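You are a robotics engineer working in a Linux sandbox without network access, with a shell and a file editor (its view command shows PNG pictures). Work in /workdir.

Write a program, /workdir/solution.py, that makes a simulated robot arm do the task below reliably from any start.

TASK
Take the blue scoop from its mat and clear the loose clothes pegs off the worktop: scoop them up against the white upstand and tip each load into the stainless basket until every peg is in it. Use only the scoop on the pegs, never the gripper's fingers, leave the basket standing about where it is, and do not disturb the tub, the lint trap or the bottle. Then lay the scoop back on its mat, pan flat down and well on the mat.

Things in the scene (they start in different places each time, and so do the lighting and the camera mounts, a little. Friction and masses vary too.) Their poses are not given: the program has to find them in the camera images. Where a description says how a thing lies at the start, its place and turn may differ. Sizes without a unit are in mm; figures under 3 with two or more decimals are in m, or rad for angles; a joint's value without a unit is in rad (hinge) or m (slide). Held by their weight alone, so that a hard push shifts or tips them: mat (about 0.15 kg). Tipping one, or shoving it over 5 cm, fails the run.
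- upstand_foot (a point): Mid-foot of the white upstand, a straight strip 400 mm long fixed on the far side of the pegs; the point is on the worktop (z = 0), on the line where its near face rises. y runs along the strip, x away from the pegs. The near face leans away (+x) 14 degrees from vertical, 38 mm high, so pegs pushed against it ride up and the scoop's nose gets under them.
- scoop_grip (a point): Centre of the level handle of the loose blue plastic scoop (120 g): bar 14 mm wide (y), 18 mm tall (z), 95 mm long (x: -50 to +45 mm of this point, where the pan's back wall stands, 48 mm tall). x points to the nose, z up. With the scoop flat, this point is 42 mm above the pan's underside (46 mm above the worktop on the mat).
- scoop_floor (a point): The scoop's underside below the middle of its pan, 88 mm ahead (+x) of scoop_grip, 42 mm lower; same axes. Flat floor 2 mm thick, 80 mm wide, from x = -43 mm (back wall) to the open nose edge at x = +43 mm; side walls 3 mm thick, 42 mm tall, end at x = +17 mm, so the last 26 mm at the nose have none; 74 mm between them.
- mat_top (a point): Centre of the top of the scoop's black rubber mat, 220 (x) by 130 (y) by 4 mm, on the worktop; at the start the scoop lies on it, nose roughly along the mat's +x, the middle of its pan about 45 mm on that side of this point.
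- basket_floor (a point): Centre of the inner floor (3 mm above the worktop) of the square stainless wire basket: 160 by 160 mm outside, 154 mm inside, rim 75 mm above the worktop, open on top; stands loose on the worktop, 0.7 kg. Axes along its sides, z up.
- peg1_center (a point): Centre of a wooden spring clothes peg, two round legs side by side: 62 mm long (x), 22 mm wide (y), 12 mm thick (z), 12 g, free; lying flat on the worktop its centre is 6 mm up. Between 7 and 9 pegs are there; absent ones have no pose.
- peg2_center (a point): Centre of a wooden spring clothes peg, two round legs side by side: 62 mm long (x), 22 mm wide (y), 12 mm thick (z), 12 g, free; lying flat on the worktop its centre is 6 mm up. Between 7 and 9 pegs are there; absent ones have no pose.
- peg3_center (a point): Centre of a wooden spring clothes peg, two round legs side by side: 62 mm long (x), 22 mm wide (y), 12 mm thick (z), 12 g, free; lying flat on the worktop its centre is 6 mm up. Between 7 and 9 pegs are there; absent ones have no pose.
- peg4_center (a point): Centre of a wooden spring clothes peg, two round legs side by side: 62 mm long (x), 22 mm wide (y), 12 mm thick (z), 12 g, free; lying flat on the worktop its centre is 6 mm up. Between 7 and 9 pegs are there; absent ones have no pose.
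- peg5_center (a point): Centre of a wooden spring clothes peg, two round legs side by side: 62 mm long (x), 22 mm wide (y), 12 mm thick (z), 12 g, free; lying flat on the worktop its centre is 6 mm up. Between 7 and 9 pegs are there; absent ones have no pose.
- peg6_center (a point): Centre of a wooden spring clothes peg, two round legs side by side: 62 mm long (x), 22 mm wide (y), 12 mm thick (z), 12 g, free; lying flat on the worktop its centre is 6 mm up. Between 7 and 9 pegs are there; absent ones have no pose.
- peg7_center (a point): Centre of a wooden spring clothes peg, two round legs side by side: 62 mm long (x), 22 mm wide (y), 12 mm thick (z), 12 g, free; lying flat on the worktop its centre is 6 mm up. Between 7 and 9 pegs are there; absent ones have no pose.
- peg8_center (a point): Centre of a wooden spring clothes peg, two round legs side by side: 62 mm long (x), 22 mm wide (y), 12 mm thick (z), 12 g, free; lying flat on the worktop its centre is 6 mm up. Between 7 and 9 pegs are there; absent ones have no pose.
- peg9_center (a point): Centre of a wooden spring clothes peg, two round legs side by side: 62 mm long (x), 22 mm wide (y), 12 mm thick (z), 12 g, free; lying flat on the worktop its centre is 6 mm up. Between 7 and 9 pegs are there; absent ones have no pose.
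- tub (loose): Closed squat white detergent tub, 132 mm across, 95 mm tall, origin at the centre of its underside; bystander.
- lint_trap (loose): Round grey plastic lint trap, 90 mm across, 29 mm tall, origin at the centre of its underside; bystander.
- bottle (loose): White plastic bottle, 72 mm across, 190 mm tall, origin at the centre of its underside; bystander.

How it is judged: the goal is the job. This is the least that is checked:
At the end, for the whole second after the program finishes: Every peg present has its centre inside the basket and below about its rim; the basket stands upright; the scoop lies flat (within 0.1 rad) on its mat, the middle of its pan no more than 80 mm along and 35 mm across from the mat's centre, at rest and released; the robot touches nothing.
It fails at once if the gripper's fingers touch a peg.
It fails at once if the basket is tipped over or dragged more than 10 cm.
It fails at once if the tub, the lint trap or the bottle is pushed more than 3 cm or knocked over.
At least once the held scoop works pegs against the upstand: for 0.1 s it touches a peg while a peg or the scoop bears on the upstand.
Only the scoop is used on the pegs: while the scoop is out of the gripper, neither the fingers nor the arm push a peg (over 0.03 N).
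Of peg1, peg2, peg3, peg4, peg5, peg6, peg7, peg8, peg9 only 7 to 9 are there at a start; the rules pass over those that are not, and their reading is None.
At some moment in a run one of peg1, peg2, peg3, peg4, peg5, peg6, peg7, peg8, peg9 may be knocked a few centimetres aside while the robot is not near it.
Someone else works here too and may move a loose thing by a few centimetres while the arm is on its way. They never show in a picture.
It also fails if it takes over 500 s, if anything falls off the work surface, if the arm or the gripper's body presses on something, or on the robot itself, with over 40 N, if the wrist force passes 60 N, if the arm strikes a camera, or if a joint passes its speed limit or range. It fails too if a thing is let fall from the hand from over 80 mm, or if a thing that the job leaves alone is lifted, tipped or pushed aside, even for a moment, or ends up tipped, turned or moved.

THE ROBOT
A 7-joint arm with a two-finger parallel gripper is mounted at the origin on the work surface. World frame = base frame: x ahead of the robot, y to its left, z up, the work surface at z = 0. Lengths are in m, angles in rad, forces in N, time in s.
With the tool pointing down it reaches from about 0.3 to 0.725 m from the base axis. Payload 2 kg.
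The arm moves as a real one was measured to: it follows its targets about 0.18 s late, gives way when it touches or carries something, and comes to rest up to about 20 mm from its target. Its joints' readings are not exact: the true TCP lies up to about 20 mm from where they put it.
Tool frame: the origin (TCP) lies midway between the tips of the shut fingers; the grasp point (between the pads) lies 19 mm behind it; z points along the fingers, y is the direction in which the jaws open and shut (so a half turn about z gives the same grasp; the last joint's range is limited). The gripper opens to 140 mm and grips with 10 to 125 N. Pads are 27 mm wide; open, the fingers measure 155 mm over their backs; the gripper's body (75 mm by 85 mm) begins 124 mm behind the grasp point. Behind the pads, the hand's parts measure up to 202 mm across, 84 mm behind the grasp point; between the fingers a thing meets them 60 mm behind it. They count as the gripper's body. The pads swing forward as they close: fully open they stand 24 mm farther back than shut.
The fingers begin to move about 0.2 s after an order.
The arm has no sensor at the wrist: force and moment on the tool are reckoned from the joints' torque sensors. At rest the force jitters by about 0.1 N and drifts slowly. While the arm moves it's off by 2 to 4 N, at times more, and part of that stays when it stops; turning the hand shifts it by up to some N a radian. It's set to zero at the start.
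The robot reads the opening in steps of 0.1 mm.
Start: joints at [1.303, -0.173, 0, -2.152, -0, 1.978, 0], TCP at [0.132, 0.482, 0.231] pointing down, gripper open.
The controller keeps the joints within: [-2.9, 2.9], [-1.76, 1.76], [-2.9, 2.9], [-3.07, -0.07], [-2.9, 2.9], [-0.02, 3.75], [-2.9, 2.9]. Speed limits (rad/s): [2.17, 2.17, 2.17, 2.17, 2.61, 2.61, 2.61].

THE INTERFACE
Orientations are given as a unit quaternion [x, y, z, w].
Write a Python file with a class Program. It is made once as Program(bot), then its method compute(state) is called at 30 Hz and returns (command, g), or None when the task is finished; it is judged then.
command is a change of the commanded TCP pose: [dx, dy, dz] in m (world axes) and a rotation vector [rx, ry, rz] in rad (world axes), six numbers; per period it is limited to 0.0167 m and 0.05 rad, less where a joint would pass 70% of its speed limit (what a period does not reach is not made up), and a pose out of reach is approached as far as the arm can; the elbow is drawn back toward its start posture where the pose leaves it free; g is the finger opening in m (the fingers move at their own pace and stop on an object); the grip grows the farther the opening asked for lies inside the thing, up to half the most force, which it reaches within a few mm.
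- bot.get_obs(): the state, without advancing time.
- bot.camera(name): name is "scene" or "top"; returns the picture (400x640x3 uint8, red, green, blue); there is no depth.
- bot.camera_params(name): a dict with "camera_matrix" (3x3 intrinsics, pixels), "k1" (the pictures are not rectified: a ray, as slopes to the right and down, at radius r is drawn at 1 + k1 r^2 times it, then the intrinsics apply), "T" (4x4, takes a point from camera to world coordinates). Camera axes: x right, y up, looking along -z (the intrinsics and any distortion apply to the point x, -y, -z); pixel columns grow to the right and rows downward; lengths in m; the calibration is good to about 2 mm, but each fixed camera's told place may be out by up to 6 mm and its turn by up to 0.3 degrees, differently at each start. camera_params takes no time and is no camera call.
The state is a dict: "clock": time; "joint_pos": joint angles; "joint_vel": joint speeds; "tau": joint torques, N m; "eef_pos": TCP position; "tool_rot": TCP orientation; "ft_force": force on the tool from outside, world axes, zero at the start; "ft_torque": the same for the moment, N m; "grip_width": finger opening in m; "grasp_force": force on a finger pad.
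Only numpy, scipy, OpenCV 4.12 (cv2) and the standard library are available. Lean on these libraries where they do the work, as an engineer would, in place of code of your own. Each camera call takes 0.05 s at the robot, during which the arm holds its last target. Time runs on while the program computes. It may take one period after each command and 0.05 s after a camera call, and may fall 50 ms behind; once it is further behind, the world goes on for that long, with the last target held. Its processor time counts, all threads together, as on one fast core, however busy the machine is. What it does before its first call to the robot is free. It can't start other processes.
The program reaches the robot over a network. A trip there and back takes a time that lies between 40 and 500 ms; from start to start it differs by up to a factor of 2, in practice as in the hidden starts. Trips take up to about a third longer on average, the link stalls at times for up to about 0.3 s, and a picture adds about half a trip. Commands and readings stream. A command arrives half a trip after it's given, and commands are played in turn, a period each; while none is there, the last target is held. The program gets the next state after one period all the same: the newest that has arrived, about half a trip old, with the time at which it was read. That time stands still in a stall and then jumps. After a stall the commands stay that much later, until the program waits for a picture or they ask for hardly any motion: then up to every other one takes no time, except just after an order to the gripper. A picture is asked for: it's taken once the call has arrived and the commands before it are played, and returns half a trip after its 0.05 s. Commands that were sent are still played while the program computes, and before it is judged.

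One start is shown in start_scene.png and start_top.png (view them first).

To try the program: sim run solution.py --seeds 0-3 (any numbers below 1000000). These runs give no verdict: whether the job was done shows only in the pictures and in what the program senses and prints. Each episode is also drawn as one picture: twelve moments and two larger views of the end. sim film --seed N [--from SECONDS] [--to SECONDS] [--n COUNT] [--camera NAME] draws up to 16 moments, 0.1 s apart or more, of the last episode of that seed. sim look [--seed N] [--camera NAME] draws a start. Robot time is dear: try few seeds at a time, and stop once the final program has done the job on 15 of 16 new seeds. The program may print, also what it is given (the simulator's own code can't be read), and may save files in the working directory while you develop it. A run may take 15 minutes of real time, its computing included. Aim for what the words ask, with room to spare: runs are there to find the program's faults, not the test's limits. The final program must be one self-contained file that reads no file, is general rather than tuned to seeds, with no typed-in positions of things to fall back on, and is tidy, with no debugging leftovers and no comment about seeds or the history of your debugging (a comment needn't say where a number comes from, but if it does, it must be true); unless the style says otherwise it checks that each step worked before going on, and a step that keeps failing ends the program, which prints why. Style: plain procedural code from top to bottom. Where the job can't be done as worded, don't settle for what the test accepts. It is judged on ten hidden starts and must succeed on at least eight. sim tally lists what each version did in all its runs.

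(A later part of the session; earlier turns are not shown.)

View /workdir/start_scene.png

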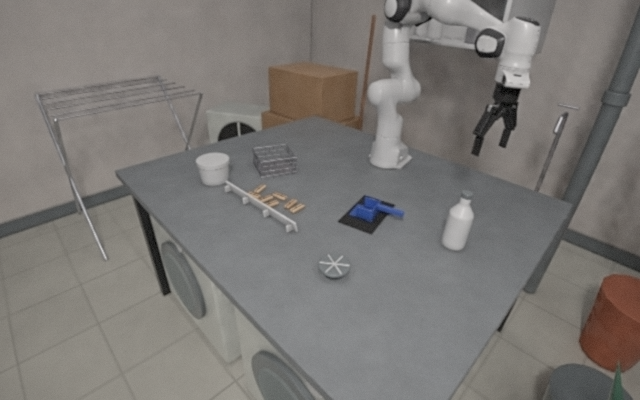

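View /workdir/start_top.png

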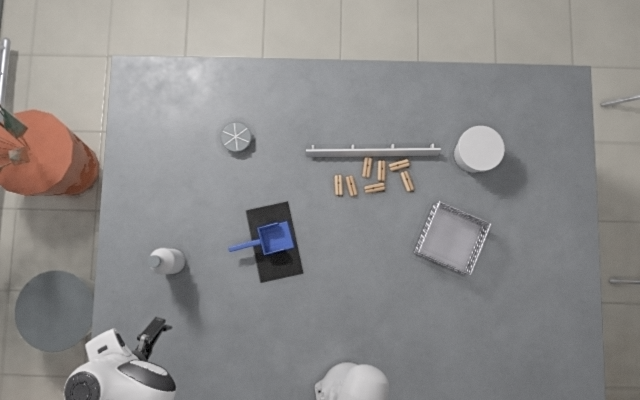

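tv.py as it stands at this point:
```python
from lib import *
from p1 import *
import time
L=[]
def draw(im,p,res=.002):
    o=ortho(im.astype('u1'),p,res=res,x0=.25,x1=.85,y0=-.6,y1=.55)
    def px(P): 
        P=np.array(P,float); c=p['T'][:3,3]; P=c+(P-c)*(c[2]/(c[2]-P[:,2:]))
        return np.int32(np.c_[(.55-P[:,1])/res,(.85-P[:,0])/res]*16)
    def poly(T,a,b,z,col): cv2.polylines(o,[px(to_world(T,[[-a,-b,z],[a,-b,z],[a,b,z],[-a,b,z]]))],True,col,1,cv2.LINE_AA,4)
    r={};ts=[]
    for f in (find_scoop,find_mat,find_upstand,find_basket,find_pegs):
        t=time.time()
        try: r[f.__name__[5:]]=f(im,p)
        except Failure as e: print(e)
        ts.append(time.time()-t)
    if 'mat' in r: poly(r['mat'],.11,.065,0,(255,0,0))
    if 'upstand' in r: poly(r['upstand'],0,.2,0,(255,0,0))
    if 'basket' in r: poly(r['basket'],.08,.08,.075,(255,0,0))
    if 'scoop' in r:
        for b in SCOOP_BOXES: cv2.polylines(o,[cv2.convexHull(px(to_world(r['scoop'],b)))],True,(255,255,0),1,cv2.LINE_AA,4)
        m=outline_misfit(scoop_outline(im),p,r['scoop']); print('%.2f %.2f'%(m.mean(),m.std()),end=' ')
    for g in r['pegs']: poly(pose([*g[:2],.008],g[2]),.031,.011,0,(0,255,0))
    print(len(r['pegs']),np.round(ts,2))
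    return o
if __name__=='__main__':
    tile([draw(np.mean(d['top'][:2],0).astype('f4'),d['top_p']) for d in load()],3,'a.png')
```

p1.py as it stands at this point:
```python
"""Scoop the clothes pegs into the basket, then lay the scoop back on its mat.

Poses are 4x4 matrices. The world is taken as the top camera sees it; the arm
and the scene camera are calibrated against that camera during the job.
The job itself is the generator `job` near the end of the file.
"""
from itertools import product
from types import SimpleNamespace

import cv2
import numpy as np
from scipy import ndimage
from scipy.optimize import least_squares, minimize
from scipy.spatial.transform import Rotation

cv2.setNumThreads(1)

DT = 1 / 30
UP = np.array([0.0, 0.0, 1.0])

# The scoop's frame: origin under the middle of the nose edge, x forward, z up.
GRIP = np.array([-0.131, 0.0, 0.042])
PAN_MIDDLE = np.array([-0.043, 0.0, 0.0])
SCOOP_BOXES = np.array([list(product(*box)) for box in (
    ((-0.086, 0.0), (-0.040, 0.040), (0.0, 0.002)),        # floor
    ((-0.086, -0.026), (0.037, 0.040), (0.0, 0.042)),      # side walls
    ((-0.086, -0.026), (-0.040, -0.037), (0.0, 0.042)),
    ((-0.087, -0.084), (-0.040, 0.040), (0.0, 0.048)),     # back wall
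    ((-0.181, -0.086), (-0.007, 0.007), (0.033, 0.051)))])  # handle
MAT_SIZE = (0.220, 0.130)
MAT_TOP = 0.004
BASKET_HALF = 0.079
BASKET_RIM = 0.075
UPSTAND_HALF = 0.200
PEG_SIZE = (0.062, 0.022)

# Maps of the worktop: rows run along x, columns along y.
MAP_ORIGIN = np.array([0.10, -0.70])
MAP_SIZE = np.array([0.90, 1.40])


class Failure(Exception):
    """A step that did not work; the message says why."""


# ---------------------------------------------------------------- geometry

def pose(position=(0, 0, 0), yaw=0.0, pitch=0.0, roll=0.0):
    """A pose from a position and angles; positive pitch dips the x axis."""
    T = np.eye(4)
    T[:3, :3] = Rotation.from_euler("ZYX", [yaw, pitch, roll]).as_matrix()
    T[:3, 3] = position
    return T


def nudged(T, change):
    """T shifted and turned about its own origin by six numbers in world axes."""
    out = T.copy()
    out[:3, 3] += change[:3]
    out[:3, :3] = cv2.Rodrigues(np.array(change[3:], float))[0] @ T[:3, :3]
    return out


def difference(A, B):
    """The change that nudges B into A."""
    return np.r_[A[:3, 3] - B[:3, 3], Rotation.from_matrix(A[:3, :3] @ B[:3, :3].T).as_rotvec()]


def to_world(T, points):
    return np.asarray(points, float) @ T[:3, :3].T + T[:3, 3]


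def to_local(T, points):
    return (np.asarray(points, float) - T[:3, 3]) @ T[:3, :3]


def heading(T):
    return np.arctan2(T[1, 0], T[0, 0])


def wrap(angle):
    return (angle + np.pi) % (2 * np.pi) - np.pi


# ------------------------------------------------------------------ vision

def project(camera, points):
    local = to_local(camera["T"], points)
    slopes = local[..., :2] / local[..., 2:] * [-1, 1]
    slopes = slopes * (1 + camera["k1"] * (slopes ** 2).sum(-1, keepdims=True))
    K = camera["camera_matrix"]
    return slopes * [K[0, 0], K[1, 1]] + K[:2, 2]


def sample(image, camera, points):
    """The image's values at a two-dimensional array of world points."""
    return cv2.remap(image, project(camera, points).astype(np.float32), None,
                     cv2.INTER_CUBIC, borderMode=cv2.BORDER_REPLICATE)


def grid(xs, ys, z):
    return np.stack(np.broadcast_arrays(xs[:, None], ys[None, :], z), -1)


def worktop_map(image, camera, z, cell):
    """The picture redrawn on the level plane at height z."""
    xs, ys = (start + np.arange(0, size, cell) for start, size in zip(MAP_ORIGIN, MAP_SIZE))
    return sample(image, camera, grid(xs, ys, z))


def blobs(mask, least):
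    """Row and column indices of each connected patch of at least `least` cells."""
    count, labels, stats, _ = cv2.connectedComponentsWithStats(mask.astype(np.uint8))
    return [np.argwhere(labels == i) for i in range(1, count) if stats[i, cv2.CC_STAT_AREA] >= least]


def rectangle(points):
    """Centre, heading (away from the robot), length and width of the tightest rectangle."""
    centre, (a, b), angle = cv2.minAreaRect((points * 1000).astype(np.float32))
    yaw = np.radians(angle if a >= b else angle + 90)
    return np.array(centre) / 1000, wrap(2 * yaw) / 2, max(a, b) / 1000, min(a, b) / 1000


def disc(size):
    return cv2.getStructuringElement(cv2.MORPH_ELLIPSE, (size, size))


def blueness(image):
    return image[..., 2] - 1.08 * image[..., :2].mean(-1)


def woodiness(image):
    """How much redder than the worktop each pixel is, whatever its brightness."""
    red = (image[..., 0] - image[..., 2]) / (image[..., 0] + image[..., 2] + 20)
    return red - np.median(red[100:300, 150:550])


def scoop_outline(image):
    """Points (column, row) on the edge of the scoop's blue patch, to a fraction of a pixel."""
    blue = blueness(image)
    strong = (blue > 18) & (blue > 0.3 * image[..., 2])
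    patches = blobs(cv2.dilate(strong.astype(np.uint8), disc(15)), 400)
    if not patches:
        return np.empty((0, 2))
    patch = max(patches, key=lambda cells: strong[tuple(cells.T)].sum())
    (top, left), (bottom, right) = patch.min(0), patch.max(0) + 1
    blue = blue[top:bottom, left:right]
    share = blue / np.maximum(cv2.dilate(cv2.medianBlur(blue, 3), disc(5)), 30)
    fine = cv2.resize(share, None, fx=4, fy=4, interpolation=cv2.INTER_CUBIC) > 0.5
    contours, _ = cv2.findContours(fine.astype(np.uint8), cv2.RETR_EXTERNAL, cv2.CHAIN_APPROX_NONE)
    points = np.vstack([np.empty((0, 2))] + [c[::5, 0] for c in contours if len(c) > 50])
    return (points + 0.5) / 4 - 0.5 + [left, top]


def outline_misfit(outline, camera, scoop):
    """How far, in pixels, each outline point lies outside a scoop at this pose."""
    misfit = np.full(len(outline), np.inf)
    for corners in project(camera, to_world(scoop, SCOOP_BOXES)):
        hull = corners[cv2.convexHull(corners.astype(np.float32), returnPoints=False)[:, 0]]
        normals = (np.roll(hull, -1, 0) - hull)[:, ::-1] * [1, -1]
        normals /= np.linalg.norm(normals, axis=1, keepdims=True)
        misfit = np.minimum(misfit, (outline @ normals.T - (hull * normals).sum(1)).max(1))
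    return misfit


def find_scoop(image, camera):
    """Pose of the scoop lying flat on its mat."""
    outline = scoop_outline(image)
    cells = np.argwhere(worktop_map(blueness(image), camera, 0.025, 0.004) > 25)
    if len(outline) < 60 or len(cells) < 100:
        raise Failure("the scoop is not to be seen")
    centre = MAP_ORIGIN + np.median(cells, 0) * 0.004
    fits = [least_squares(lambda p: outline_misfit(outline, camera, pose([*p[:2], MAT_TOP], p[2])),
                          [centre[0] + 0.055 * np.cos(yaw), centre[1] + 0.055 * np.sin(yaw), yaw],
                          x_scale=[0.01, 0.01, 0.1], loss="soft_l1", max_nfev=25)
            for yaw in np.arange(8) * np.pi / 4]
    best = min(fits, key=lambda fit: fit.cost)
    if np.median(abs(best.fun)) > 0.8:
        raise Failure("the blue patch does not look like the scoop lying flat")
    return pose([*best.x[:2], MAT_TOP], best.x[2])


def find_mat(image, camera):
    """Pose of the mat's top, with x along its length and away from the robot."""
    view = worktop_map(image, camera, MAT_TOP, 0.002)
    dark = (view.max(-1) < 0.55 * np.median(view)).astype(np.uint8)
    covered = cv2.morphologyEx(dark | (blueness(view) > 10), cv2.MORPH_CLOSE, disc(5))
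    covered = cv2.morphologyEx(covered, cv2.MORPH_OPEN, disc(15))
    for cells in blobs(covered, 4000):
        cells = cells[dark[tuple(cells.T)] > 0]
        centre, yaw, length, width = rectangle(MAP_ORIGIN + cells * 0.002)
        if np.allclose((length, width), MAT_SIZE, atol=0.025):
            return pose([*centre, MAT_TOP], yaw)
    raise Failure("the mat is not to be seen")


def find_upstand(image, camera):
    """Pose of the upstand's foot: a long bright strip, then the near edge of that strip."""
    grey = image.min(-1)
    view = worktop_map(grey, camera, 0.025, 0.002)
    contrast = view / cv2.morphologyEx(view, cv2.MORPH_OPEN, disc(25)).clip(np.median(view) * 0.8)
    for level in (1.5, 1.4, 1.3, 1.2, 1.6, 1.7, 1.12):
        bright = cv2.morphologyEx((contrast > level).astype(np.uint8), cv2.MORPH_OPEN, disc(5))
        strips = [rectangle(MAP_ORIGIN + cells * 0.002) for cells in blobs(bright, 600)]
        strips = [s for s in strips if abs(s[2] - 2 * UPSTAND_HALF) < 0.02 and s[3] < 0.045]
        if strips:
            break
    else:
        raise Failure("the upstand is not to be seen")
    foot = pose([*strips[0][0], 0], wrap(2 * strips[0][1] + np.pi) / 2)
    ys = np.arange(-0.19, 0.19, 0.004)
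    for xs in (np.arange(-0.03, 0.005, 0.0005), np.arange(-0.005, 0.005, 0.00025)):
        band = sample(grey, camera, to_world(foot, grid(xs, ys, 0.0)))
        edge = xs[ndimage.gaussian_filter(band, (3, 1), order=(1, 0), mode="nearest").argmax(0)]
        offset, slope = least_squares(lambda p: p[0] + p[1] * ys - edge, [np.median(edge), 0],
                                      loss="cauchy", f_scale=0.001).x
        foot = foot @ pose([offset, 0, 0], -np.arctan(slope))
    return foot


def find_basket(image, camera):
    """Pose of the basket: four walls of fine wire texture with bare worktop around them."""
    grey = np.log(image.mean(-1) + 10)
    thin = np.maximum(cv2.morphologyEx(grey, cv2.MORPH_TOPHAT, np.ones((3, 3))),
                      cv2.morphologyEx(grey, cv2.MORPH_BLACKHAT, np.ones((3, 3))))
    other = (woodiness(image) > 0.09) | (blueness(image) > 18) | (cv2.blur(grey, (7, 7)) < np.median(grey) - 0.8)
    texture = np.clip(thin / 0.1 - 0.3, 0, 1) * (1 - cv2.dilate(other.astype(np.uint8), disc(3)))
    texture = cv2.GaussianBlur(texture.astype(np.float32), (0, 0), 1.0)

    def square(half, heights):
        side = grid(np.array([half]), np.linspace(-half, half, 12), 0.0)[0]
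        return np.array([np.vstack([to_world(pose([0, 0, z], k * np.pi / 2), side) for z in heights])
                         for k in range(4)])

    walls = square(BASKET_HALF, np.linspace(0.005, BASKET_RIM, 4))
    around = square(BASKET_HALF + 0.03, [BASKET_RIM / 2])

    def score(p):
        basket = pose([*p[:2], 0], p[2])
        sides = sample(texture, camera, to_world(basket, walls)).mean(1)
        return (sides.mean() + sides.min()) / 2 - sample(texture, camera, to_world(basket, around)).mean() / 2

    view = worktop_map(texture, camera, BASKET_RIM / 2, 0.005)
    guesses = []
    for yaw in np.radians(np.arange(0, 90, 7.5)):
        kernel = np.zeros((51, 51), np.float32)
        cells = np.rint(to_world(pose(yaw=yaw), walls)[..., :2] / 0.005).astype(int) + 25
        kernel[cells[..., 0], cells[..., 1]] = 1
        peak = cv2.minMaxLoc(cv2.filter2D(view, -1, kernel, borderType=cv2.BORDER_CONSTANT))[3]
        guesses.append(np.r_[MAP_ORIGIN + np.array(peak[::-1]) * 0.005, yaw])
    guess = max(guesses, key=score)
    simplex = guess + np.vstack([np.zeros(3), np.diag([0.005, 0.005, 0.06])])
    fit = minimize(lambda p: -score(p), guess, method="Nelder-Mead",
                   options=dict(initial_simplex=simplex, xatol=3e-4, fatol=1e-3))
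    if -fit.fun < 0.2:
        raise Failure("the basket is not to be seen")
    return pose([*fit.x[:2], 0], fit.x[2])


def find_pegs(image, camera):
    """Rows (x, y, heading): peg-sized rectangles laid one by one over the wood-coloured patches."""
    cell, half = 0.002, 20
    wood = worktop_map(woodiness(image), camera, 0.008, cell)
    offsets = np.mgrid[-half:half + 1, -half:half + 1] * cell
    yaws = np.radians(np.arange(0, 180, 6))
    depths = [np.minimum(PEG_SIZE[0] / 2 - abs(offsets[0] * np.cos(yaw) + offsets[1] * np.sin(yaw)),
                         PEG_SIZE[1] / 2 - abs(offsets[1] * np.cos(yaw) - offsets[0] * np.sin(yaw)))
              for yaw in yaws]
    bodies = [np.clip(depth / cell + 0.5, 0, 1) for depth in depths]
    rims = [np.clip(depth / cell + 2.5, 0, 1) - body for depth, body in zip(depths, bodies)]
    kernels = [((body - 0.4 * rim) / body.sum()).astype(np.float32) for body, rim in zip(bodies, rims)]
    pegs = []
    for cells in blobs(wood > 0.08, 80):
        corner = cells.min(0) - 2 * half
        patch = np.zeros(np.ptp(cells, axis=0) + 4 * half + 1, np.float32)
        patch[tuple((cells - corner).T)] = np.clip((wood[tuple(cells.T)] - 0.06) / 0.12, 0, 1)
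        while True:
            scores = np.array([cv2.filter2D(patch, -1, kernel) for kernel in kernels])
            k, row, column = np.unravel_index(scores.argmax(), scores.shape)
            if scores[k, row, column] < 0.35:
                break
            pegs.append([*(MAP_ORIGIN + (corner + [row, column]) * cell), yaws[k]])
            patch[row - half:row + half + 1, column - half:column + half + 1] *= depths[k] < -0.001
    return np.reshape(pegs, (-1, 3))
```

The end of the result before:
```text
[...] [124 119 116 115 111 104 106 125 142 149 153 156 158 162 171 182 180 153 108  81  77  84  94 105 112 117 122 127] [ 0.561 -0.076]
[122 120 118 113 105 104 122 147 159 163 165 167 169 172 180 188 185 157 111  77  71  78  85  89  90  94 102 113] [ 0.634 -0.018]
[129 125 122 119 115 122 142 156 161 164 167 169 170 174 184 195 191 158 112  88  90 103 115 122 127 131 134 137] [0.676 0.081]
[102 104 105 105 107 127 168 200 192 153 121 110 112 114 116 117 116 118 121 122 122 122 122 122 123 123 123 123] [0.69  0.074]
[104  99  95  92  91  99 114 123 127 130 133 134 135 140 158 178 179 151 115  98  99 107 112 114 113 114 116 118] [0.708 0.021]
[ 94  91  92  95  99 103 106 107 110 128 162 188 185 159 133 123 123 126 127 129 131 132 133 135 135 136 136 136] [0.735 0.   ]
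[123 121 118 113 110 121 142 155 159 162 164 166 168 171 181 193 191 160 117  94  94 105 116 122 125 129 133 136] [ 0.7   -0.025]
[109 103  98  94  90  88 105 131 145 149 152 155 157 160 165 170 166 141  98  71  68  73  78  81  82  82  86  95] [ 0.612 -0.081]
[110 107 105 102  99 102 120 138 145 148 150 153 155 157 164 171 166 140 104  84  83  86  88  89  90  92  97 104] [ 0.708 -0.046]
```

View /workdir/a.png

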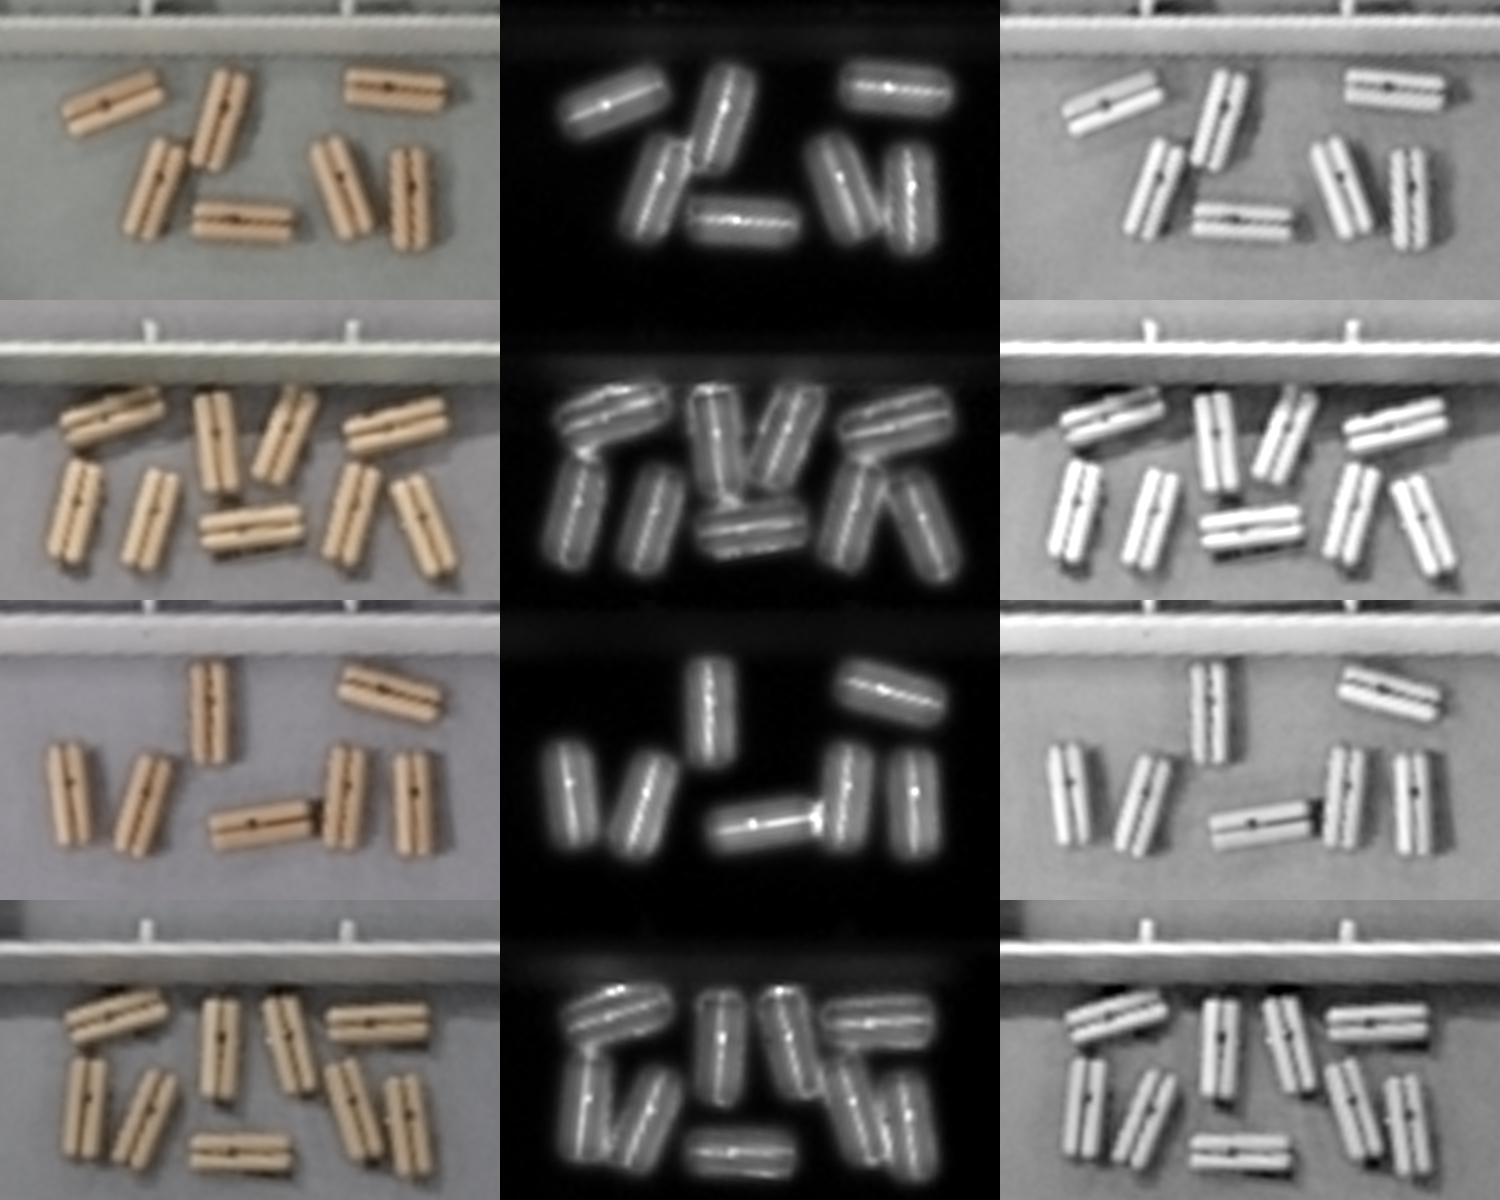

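```bash
cd /workdir; python3 - <<'E'
s=open('p1.py').read()
a=s.index('def find_upstand');b=s.index('def find_basket')
s=s[:a]+'''def find_upstand(image, camera):
    """Pose of the upstand's foot: a long bright strip, then the far edge of its top."""
    grey = image.min(-1)
    view = worktop_map(grey, camera, UPSTAND_TOP[1], 0.002)
    contrast = view / cv2.morphologyEx(view, cv2.MORPH_OPEN, disc(25)).clip(np.median(view) * 0.8)
    contrast[worktop_map(woodiness(image), camera, UPSTAND_TOP[1], 0.002) > 0.5] = 1
    for size, level in product((5, 3, 1), (1.5, 1.4, 1.3, 1.2, 1.6, 1.7, 1.12)):
        bright = cv2.morphologyEx((contrast > level).astype(np.uint8), cv2.MORPH_OPEN, disc(size))
        strips = [rectangle(MAP_ORIGIN + cells * 0.002) for cells in blobs(bright, 300)]
        strips = [s for s in strips if abs(s[2] - 2 * UPSTAND_HALF) < 0.015 and s[3] < 0.055]
        if strips:
            break
    else:
        raise Failure("the upstand is not to be seen")
    line = pose([*strips[0][0], UPSTAND_TOP[1]], wrap(2 * strips[0][1] + np.pi) / 2)
    ys = np.arange(-0.19, 0.19, 0.004)
    for xs in (np.arange(-0.012, 0.025, 0.0005), np.arange(-0.005, 0.005, 0.00025)):
        band = sample(grey, camera, to_world(line, grid(xs, ys, 0.0))) ** 2
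        edge = xs[ndimage.gaussian_filter(band, (3, 1), order=(1, 0), mode="nearest").argmin(0)]
        slope, offset = siegelslopes(edge, ys)
        line = line @ pose([offset, 0, 0], -np.arctan(slope))
    return line @ pose([-UPSTAND_TOP[0], 0, -UPSTAND_TOP[1]])


'''+s[b:]
s=s.replace("UPSTAND_HALF = 0.200\n","UPSTAND_HALF = 0.200\nUPSTAND_TOP = (0.015, 0.038)  # the far edge of its top: behind and above the foot\n")
s=s.replace("import Rotation\n","import Rotation\nfrom scipy.stats import siegelslopes\n")
a=s.index('def woodiness');b=s.index('def scoop_outline')
s=s[:a]+'''def woodiness(image):
    """How much redder than the worktop each pixel is: 0 on the worktop, about 1 on a peg."""
    worktop = np.median(image[100:300:4, 150:550:4], (0, 1)).astype(np.float32)
    return (image[..., 0] / worktop[0] - image[..., 2] / worktop[2]) / 0.45


'''+s[b:]
s=s.replace("woodiness(image) > 0.09","woodiness(image) > 0.3")
a=s.index('def find_pegs')
s=s[:a]+'''def find_pegs(image, camera):
    """Rows (x, y, heading): peg templates laid one by one over the wood-coloured patches."""
    cell, half = 0.002, 20
    wood = worktop_map(woodiness(image), camera, 0.008, cell)
    shade = np.log(worktop_map(image[..., 0], camera, 0.008, cell).clip(30))
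    xs, ys = np.mgrid[-half:half + 1, -half:half + 1] * cell
    yaws = np.radians(np.arange(0, 180, 6))
    templates = []
    for yaw in yaws:
        along, across = abs(xs * np.cos(yaw) + ys * np.sin(yaw)), abs(ys * np.cos(yaw) - xs * np.sin(yaw))
        depth = np.minimum(PEG_SIZE[0] / 2 - along, PEG_SIZE[1] / 2 - across) / cell
        body = np.clip(depth + 0.5, 0, 1)
        rim = np.clip(depth + 2.5, 0, 1) - body
        legs, groove = (body * np.exp(-((across - at) / cell) ** 2) for at in (0.0055, 0.0))
        templates.append(((body - 0.4 * rim) / body.sum(), legs / legs.sum() - groove / groove.sum(), depth < -0.5))
    pegs = []
    for cells in blobs(wood > 0.35, 80):
        corner = cells.min(0) - half
        patch = np.zeros(np.ptp(cells, axis=0) + 2 * half + 1, np.float32)
        patch[tuple((cells - corner).T)] = np.clip((wood[tuple(cells.T)] - 0.25) / 0.5, 0, 1)
        local_shade = np.pad(shade, half, "edge")[corner[0] + half:, corner[1] + half:][:len(patch), :patch.shape[1]]
        grooves = np.clip([cv2.filter2D(local_shade, -1, t[1]) for t in templates], -0.3, 0.3)
        while True:
            scores = np.array([cv2.filter2D(patch, -1, t[0]) for t in templates]) * (1 + 1.5 * grooves) * (patch > 0)
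            k, row, column = np.unravel_index(scores.argmax(), scores.shape)
            if scores[k, row, column] < 0.35:
                break
            pegs.append([*(MAP_ORIGIN + (corner + [row, column]) * cell), yaws[k]])
            patch[row - half:row + half + 1, column - half:column + half + 1] *= templates[k][2]
    return np.reshape(pegs, (-1, 3))

'''
open('p1.py','w').write(s)
E
python3 tv.py
cat > e1.py <<'E'

import pickle
def quat_pose(st):
    T=np.eye(4);T[:3,:3]=Rotation.from_quat(st['tool_rot']).as_matrix();T[:3,3]=st['eef_pos'];return T
def script(r):
    def go(T,v=.15,w=.8):
        d=difference(T,r.cmd); n=int(max(np.linalg.norm(d[:3])/v,np.linalg.norm(d[3:])/w,.3)*30)
        s=(1-np.cos(np.linspace(0,np.pi,n+1)))/2
        if v<.03: s=np.linspace(0,1,n+1)
        for k in np.diff(s):
            r.cmd=nudged(r.cmd,d*k); yield d*k
    def wait(t):
        for _ in range(int(t*30)): yield np.zeros(6)
    def rep(n): print(n,'%.1f'%r.st['clock'],np.round(difference(quat_pose(r.st),r.cmd)*1000,1),np.round(r.st['eef_pos']*1000,1),np.round(r.st['ft_force'],1),np.round(r.st['ft_torque'],2),r.st['grip_width'],round(r.st['grasp_force']))
    def snap(): r.pics.append((r.st,{n:(r.bot.camera(n),r.bot.camera_params(n)) for n in('top','scene')}))
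    r.cmd=quat_pose(r.st)
    snap()
    im,p=r.pics[0][1]['top'];im=im.astype('f4')
    S=find_scoop(im,p)
    def D(p,y=0,pi=0): return pose(p,y,pi,np.pi)
    r.g=0
    yield from go(D([.3,.3,.28],.7))
    for P in ([.4,.1,.15],[.4,.1,.05],[.405,.1,.05],[.41,.1,.05],[.41,.105,.05],[.41,.11,.05],[.4,.1,.05]):
        yield from go(D(P)); yield from wait(1);rep('a');yield from wait(.5);rep(' b')
    snap()
    f0=r.st['ft_force'][2]
    for k in range(400):
        d=np.array([0,0,-.0004,0,0,0]);r.cmd=nudged(r.cmd,d);yield d
        if k%8==0: rep('dn')
        if r.st['ft_force'][2]-f0>8:break
    yield from wait(1);rep('touch');snap()
    yield from go(D([.4,.1,.15]));r.g=.09
    G=to_world(S,GRIP)
    yield from go(D(G+[0,0,.1],heading(S)));yield from wait(1);rep('above');snap()
    yield from go(D(G+[0,0,-.019],heading(S)),.06);yield from wait(1);rep('at');snap()
    r.g=0;yield from wait(2);rep('shut');snap()
    yield from go(D(G+[0,0,.1],heading(S)));yield from wait(1);rep('lift');snap()
    for T in (D([.4,0,.1]),D([.48,0,.1],1.3),D([.48,0,.1],-1.3),D([.5,0,.1],0,-.35)):
        yield from go(T);yield from wait(1);rep('v');snap()
    yield from go(D([.36,0,.08],0,.12));yield from wait(1);rep('v');snap()
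    f0=r.st['ft_force'][2]
    for k in range(400):
        d=np.array([0,0,-.0003,0,0,0]);r.cmd=nudged(r.cmd,d);yield d
        if k%8==0: rep('dn')
        if r.st['ft_force'][2]-f0>8:break
    yield from wait(1);rep('touch');snap()
    yield from go(D([.36,0,.08],0,.12));yield from wait(1);rep('v');snap()
class Program:
    def __init__(s,bot):
        s.r=SimpleNamespace(bot=bot,g=.14,pics=[],log=[]);s.gen=script(s.r);np.set_printoptions(suppress=True,linewidth=200)
    def compute(s,st):
        s.r.st=st
        c=next(s.gen,None)
        s.r.log.append((st,s.r.cmd))
        if c is None:
            pickle.dump((s.r.pics,s.r.log),open('data/e1.pkl','wb'));return None
        return c,s.r.g
E
cat p1.py e1.py > exp.py; sim run exp.py --seeds 1
```

View /workdir/a.png

```text
0.55 0.36 7 [0.2  0.07 0.09 0.07 0.37]
0.47 0.34 9 [0.16 0.05 0.09 0.06 0.41]
0.51 0.35 8 [0.15 0.06 0.08 0.06 0.43]
0.43 0.42 9 [0.18 0.06 0.09 0.06 0.44]
0.20 0.32 7 [0.17 0.05 0.08 0.06 0.39]
0.66 0.44 7 [0.18 0.05 0.08 0.06 0.39]
0.60 0.42 9 [0.16 0.06 0.11 0.06 0.41]
0.63 0.39 9 [0.17 0.05 0.09 0.06 0.42]
0.49 0.41 7 [0.18 0.05 0.1  0.06 0.41]
0.31 0.37 7 [0.19 0.06 0.08 0.06 0.4 ]
0.46 0.37 8 [0.17 0.06 0.09 0.07 0.46]
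0.29 0.33 8 [0.2  0.06 0.09 0.07 0.44]
seed 1: ran (74.33 s, 0.33 s of it while the program computed)
  peaks (forces smoothed over 0.04 s; joint_speed as a share of its limit): {'wrist_N': 8.74, 'joint_speed': 0.5}; upsets: ['peg5 knocked at 44.2 s']
  printed:
    a 5.5 [-3.2 -3.2  2.1 -8.6 10.  20.2] [396.8  96.8 152.1] [-2.5  1.8  1.8] [ 0.02 -0.01  0.09] 0.0 0
     b 6.0 [ -3.   -3.4   2.8 -11.3   8.5  10.7] [397.   96.6 152.8] [-3.6  1.4  1.8] [0.02 0.03 0.03] 0.0 0
    a 7.7 [ -5.4  -3.3  -3.9 -17.1  12.9  -9.2] [394.6  96.7  46.1] [-3.9  0.5  1. ] [ 0.02  0.09 -0.05] 0.0 0
     b 8.2 [ -5.3  -3.2  -3.7 -16.8  12.8  -9.2] [394.7  96.8  46.3] [-3.6  0.5  1.3] [ 0.02  0.06 -0.05] 0.0 0
    a 9.4 [ -6.7  -3.2  -1.5 -14.1   7.2  -9.3] [398.3  96.8  48.5] [-3.9  0.5  0.6] [ 0.02  0.13 -0.05] 0.0 0
     b 9.9 [ -6.7  -3.2  -1.4 -14.1   7.2  -9.3] [398.3  96.8  48.6] [-4.   0.5  0.7] [ 0.02  0.13 -0.05] 0.0 0
    a 11.3 [ -7.3  -3.3   0.3 -12.6   2.5  -9.3] [402.7  96.7  50.3] [-2.1  0.5 -0. ] [ 0.04  0.14 -0.01] 0.0 0
     b 11.8 [ -7.3  -3.3   0.4 -12.7   2.5  -9.4] [402.7  96.7  50.4] [-1.9  0.5  0. ] [ 0.03  0.14 -0.01] 0.0 0
    a 13.1 [ -7.1  -3.6   0.3 -11.7   2.5  -2.6] [402.9 101.4  50.3] [-2.8  1.   2. ] [0.   0.01 0.02] 0.0 0
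     b 13.6 [ -7.1  -3.6   0.3 -11.7   2.5  -2.8] [402.9 101.4  50.3] [-2.8  1.1  2. ] [ 0.   -0.    0.02] 0.0 0
    a 14.9 [ -6.9  -4.3   0.3 -11.1   2.4   3.7] [403.1 105.7  50.3] [-3.4  1.2  0.8] [0.04 0.12 0.02] 0.0 0
     b 15.4 [ -6.8  -4.3   0.3 -11.1   2.3   3.7] [403.2 105.7  50.3] [-3.5  1.2  0.8] [0.03 0.11 0.02] 0.0 0
    a 16.7 [  0.7   0.1  -2.  -12.6   8.4  -8. ] [400.7 100.1  48. ] [-3.6  1.2  1. ] [0.04 0.08 0.01] 0.0 0
     b 17.2 [  0.7   0.1  -2.  -12.6   8.4  -8. ] [400.7 100.1  48. ] [-3.7  1.1  1.2] [0.03 0.08 0.  ] 0.0 0
    dn 18.3 [  0.7  -0.   -1.6 -12.6   8.4  -8.1] [400.7 100.   48. ] [-3.7  1.3  1.2] [0.03 0.08 0.01] 0.0 0
    dn 18.5 [  0.7  -0.    1.6 -12.6   8.4  -8.1] [400.7 100.   48. ] [-3.7  1.3  1.2] [0.03 0.08 0.01] 0.0 0
    dn 18.8 [  0.4  -0.1   4.6 -12.8   8.9  -8.2] [400.4  99.9  47.8] [-3.4  1.3  0.9] [0.04 0.09 0.01] 0.0 0
    dn 19.0 [ -1.2  -0.6   6.7 -13.4  11.5  -8.3] [398.8  99.4  46.7] [-3.2 -0.2  1.1] [-0.    0.08 -0.09] 0.0 0
    dn 19.3 [ -2.3  -0.9   8.3 -13.   10.4  -8.4] [397.7  99.1  45.1] [-2.3 -0.1  1. ] [-0.01  0.05 -0.06] 0.0 0
    dn 19.6 [ -2.7  -1.    9.5 -12.5   8.8  -8.4] [397.3  99.   43.1] [-2.4 -0.8  0.7] [-0.02  0.07 -0.12] 0.0 0
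    dn 19.9 [ -2.8  -1.    9.6 -12.4   8.6  -8.5] [397.2  99.   40. ] [-3.1 -1.4  0. ] [-0.02  0.16 -0.18] 0.0 0
    dn 20.1 [ -2.7  -1.1   9.3 -12.4   8.8  -8.5] [397.3  98.9  36.5] [-3.2 -0.5 -0. ] [ 0.01  0.17 -0.11] 0.0 0
    dn 20.4 [ -2.7  -1.1   9.5 -12.4   8.8  -8.6] [397.3  98.9  33.5] [-2.8  0.  -0.5] [ 0.04  0.2  -0.06] 0.0 0
    dn 20.7 [ -2.6  -1.1   9.4 -12.4   8.8  -8.6] [397.4  98.9  30.2] [-2.2 -1.6  0.4] [-0.03  0.09 -0.17] 0.0 0
    dn 20.9 [ -2.6  -1.1   9.4 -12.3   8.8  -8.6] [397.4  98.9  27. ] [-2.9 -1.2  0.5] [-0.02  0.1  -0.16] 0.0 0
    dn 21.2 [ -2.5  -1.1   9.3 -12.3   8.8  -8.7] [397.5  98.9  23.7] [-1.5 -1.7  0. ] [-0.02  0.11 -0.17] 0.0 0
    dn 21.5 [ -2.5  -1.1   9.3 -12.3   8.8  -8.7] [397.5  98.9  20.5] [-2.6 -0.3  1. ] [-0.01  0.07 -0.1 ] 0.0 0
    dn 21.7 [ -2.5  -1.1   9.5 -12.2   8.8  -8.7] [397.5  98.9  17.5] [-2.6  0.   1. ] [ 0.01  0.06 -0.05] 0.0 0
    dn 22.0 [ -2.4  -1.1   9.5 -12.2   8.9  -8.7] [397.6  98.9  14.3] [-2.8  0.2  0.5] [ 0.02  0.11 -0.05] 0.0 0
    dn 22.2 [ -2.4  -1.1   9.8 -12.2   8.8  -8.7] [397.6  98.9  11.4] [-2.3  0.2  0.9] [ 0.    0.06 -0.05] 0.0 0
    dn 22.5 [ -2.3  -1.1   9.6 -12.1   8.8  -8.6] [397.7  98.9   8. ] [-2.7  0.7  1.4] [ 0.01  0.04 -0.01] 0.0 0
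    dn 22.8 [ -2.3  -1.1   9.7 -12.1   8.7  -8.6] [397.7  98.9   4.9] [-5.2  1.  12.4] [-0.13  1.17  0.03] 0.0 6
    touch 23.8 [ -2.3  -1.1   9.7 -12.1   8.6  -8.6] [397.7  98.9   4.9] [-5.  1. 10.] [-0.15  0.97  0.05] 0.0 4
    above 29.0 [-0.8  1.4 -3.5 18.7 -7.4 13.2] [359.  417.2 142.5] [-2.3  1.2 -1.5] [0.07 0.27 0.02] 0.089976 0
    at 33.1 [-2.9 -1.5  0.2 -8.5 15.3 13.6] [356.9 414.3  27.2] [-4.5  1.1  1.4] [ 0.03  0.08 -0.07] 0.089976 0
    shut 36.3 [ -1.3  -1.9  -0.  -12.2   7.3  14. ] [358.5 413.9  27. ] [-5.5  0.8  3.7] [-0.03  0.21 -0.08] 0.011868 63
    lift 39.1 [  5.    0.5  -4.1  -0.1 -19.   12.2] [364.8 416.4 141.9] [-1.6  2.2 -0.4] [0.08 0.2  0.12] 0.011868 63
    v 44.1 [ -4.4  -2.5  -1.8 -13.9  21.9 -11.1] [395.6  -2.5  98.2] [-1.1  0.4 -2. ] [0.04 0.21 0.01] 0.011868 63
    v 47.9 [ -8.5  -1.8  -4.5  -7.7   9.4 -10.7] [471.5  -1.8  95.5] [ 0.1 -0.6 -1.3] [-0.17 -0.   -0.03] 0.011868 63
    v 53.2 [ -8.3  -3.3  -3.9 -13.1   8.8  22.5] [471.7  -3.3  96.1] [-3.5  4.3 -0.7] [ 0.27  0.16 -0.29] 0.011868 63
    v 57.0 [ -2.5  -4.4  -9.3  -9.1  30.2 -14.2] [497.5  -4.4  90.7] [-2.3  1.2 -2.6] [0.05 1.13 0.05] 0.011868 63
    v 60.0 [ -0.7  -1.6  -6.7 -11.1 -16.2  -9. ] [359.3  -1.6  73.3] [-0.5  1.1 -2.2] [0.07 0.   0.08] 0.011868 63
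    dn 61.2 [ -0.7  -1.7  -6.3 -11.3 -16.2  -9. ] [359.3  -1.7  73.4] [-0.8  1.  -2.4] [0.06 0.03 0.06] 0.011868 63
    dn 61.5 [ -0.7  -1.7  -3.9 -11.3 -16.2  -9. ] [359.3  -1.7  73.4] [-0.8  1.  -2.4] [0.07 0.03 0.06] 0.011868 63
    dn 61.7 [ -0.7  -1.7  -1.5 -11.2 -16.2  -9.1] [359.3  -1.7  73.4] [-0.9  0.9 -2.4] [0.06 0.02 0.05] 0.011868 63
    dn 62.0 [ -0.8  -1.7   0.8 -11.1 -16.   -9. ] [359.2  -1.7  73.3] [-0.8  0.8 -2.2] [0.05 0.01 0.04] 0.011868 63
    dn 62.3 [ -1.7  -1.7   1.9 -11.3 -12.3  -9. ] [358.3  -1.7  72. ] [-0.5  1.3 -1.8] [ 0.06 -0.04  0.09] 0.011868 63
    dn 62.5 [ -3.2  -1.8   2.4 -11.5  -6.8  -8.9] [356.8  -1.8  70.1] [-0.9  0.8 -2.1] [ 0.05 -0.02  0.04] 0.011868 63
    dn 62.8 [ -4.5  -1.9   3.  -11.8  -1.7  -8.9] [355.5  -1.9  68.3] [ 0.   0.  -2.2] [ 0.03 -0.06  0.01] 0.011868 63
    dn 63.1 [ -5.9  -1.9   3.5 -12.    3.6  -8.8] [354.1  -1.9  66.4] [-0.1  0.2 -2.8] [ 0.04 -0.02  0.02] 0.011868 63
    dn 63.3 [ -7.2  -2.    4.2 -12.1   8.5  -8.8] [352.8  -2.   64.7] [ 0.6  0.3 -3.2] [ 0.07 -0.03  0.04] 0.011868 63
    dn 63.6 [ -8.4  -2.    4.7 -12.3  13.1  -8.7] [351.6  -2.   62.8] [ 0.2  0.6 -2.5] [ 0.05 -0.07  0.05] 0.011868 63
    dn 63.9 [ -8.   -2.    5.1 -12.3  13.7  -8.7] [352.   -2.   60.8] [ 0.1  1.  -2.4] [ 0.07 -0.08  0.08] 0.011868 63
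    dn 64.1 [ -7.6  -2.    5.4 -12.4  14.1  -8.6] [352.4  -2.   58.7] [-0.2  0.8 -2.4] [ 0.06 -0.07  0.06] 0.011868 63
    dn 64.4 [ -7.1  -2.    5.6 -12.5  14.4  -8.6] [352.9  -2.   56.5] [-1.3 -0.4 -0.9] [-0.02 -0.15 -0.05] 0.011868 63
    dn 64.7 [ -6.7  -2.    5.9 -12.5  14.7  -8.6] [353.3  -2.   54.4] [-1.1  0.3 -0.5] [-0.   -0.19  0.  ] 0.011868 63
    dn 64.9 [ -6.2  -2.    6.  -12.6  15.   -8.6] [353.8  -2.   52.1] [-1.3  0.6 -0. ] [-0.   -0.22  0.01] 0.011868 63
    dn 65.2 [ -5.8  -2.    6.2 -12.6  15.3  -8.5] [354.2  -2.   49.9] [-0.8  1.6 -0.2] [ 0.04 -0.22  0.1 ] 0.011868 63
    dn 65.5 [ -5.3  -2.1   6.4 -12.7  15.5  -8.5] [354.7  -2.1  47.7] [-1.4  2.  -0.5] [ 0.05 -0.18  0.11] 0.011868 63
    dn 65.7 [ -4.9  -2.1   6.6 -12.7  15.8  -8.5] [355.1  -2.1  45.5] [-2.2  2.2 -0.2] [ 0.07 -0.17  0.12] 0.011868 63
    dn 66.0 [ -4.8  -2.1   6.5 -12.7  15.9  -8.4] [355.2  -2.1  43. ] [-2.3  0.8 -0.9] [ 0.03 -0.12  0.01] 0.011868 63
    dn 66.3 [ -4.8  -2.1   6.6 -12.8  15.9  -8.4] [355.2  -2.1  40.7] [-1.8  0.9 -0.9] [ 0.03 -0.14  0.03] 0.011868 63
    dn 66.5 [ -3.8  -2.1   7.7 -12.9  13.1  -8.3] [356.2  -2.1  39.4] [-3.3  0.9  0.7] [-0.01 -0.11 -0.02] 0.011868 63
    dn 66.8 [ -2.8  -2.1   9.1 -13.    9.8  -8.2] [357.2  -2.1  38.4] [-3.7  1.6  0.8] [ 0.01 -0.04  0.03] 0.011868 63
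    dn 67.1 [ -1.8  -2.   10.6 -13.    6.4  -8.1] [358.2  -2.   37.5] [-4.4  1.   2.3] [-0.05 -0.06 -0.03] 0.011868 63
    dn 67.3 [ -0.6  -2.   12.  -13.1   2.6  -7.9] [359.4  -2.   36.5] [-4.6  0.7  3.2] [-0.09 -0.07 -0.07] 0.011868 63
    dn 67.6 [  0.4  -2.   13.6 -13.1  -0.4  -7.8] [360.4  -2.   35.7] [-5.3  0.5  4.2] [-0.11 -0.07 -0.1 ] 0.011868 63
    dn 67.9 [  1.7  -1.9  14.8 -13.2  -4.7  -7.6] [361.7  -1.9  34.5] [-4.7  1.2  5.2] [-0.1  -0.12 -0.02] 0.011868 63
    dn 68.1 [  2.9  -1.9  16.3 -13.2  -8.2  -7.4] [362.9  -1.9  33.6] [-4.2  1.6  6. ] [-0.11 -0.14  0.02] 0.011868 64
    touch 69.1 [  4.8  -2.   13.7 -12.8 -14.3  -8.7] [364.8  -2.   31. ] [-5.   0.7  7.8] [-0.06 -0.1  -0.04] 0.011868 64
    v 71.7 [  3.8  -1.9  -5.4 -11.9 -11.1  -9.1] [363.8  -1.9  74.6] [-2.2  0.4 -3.6] [ 0.07  0.15 -0.02] 0.011868 63
seed 1 drawn, picture: /workdir/pics/film_13_1.png
1 run
```

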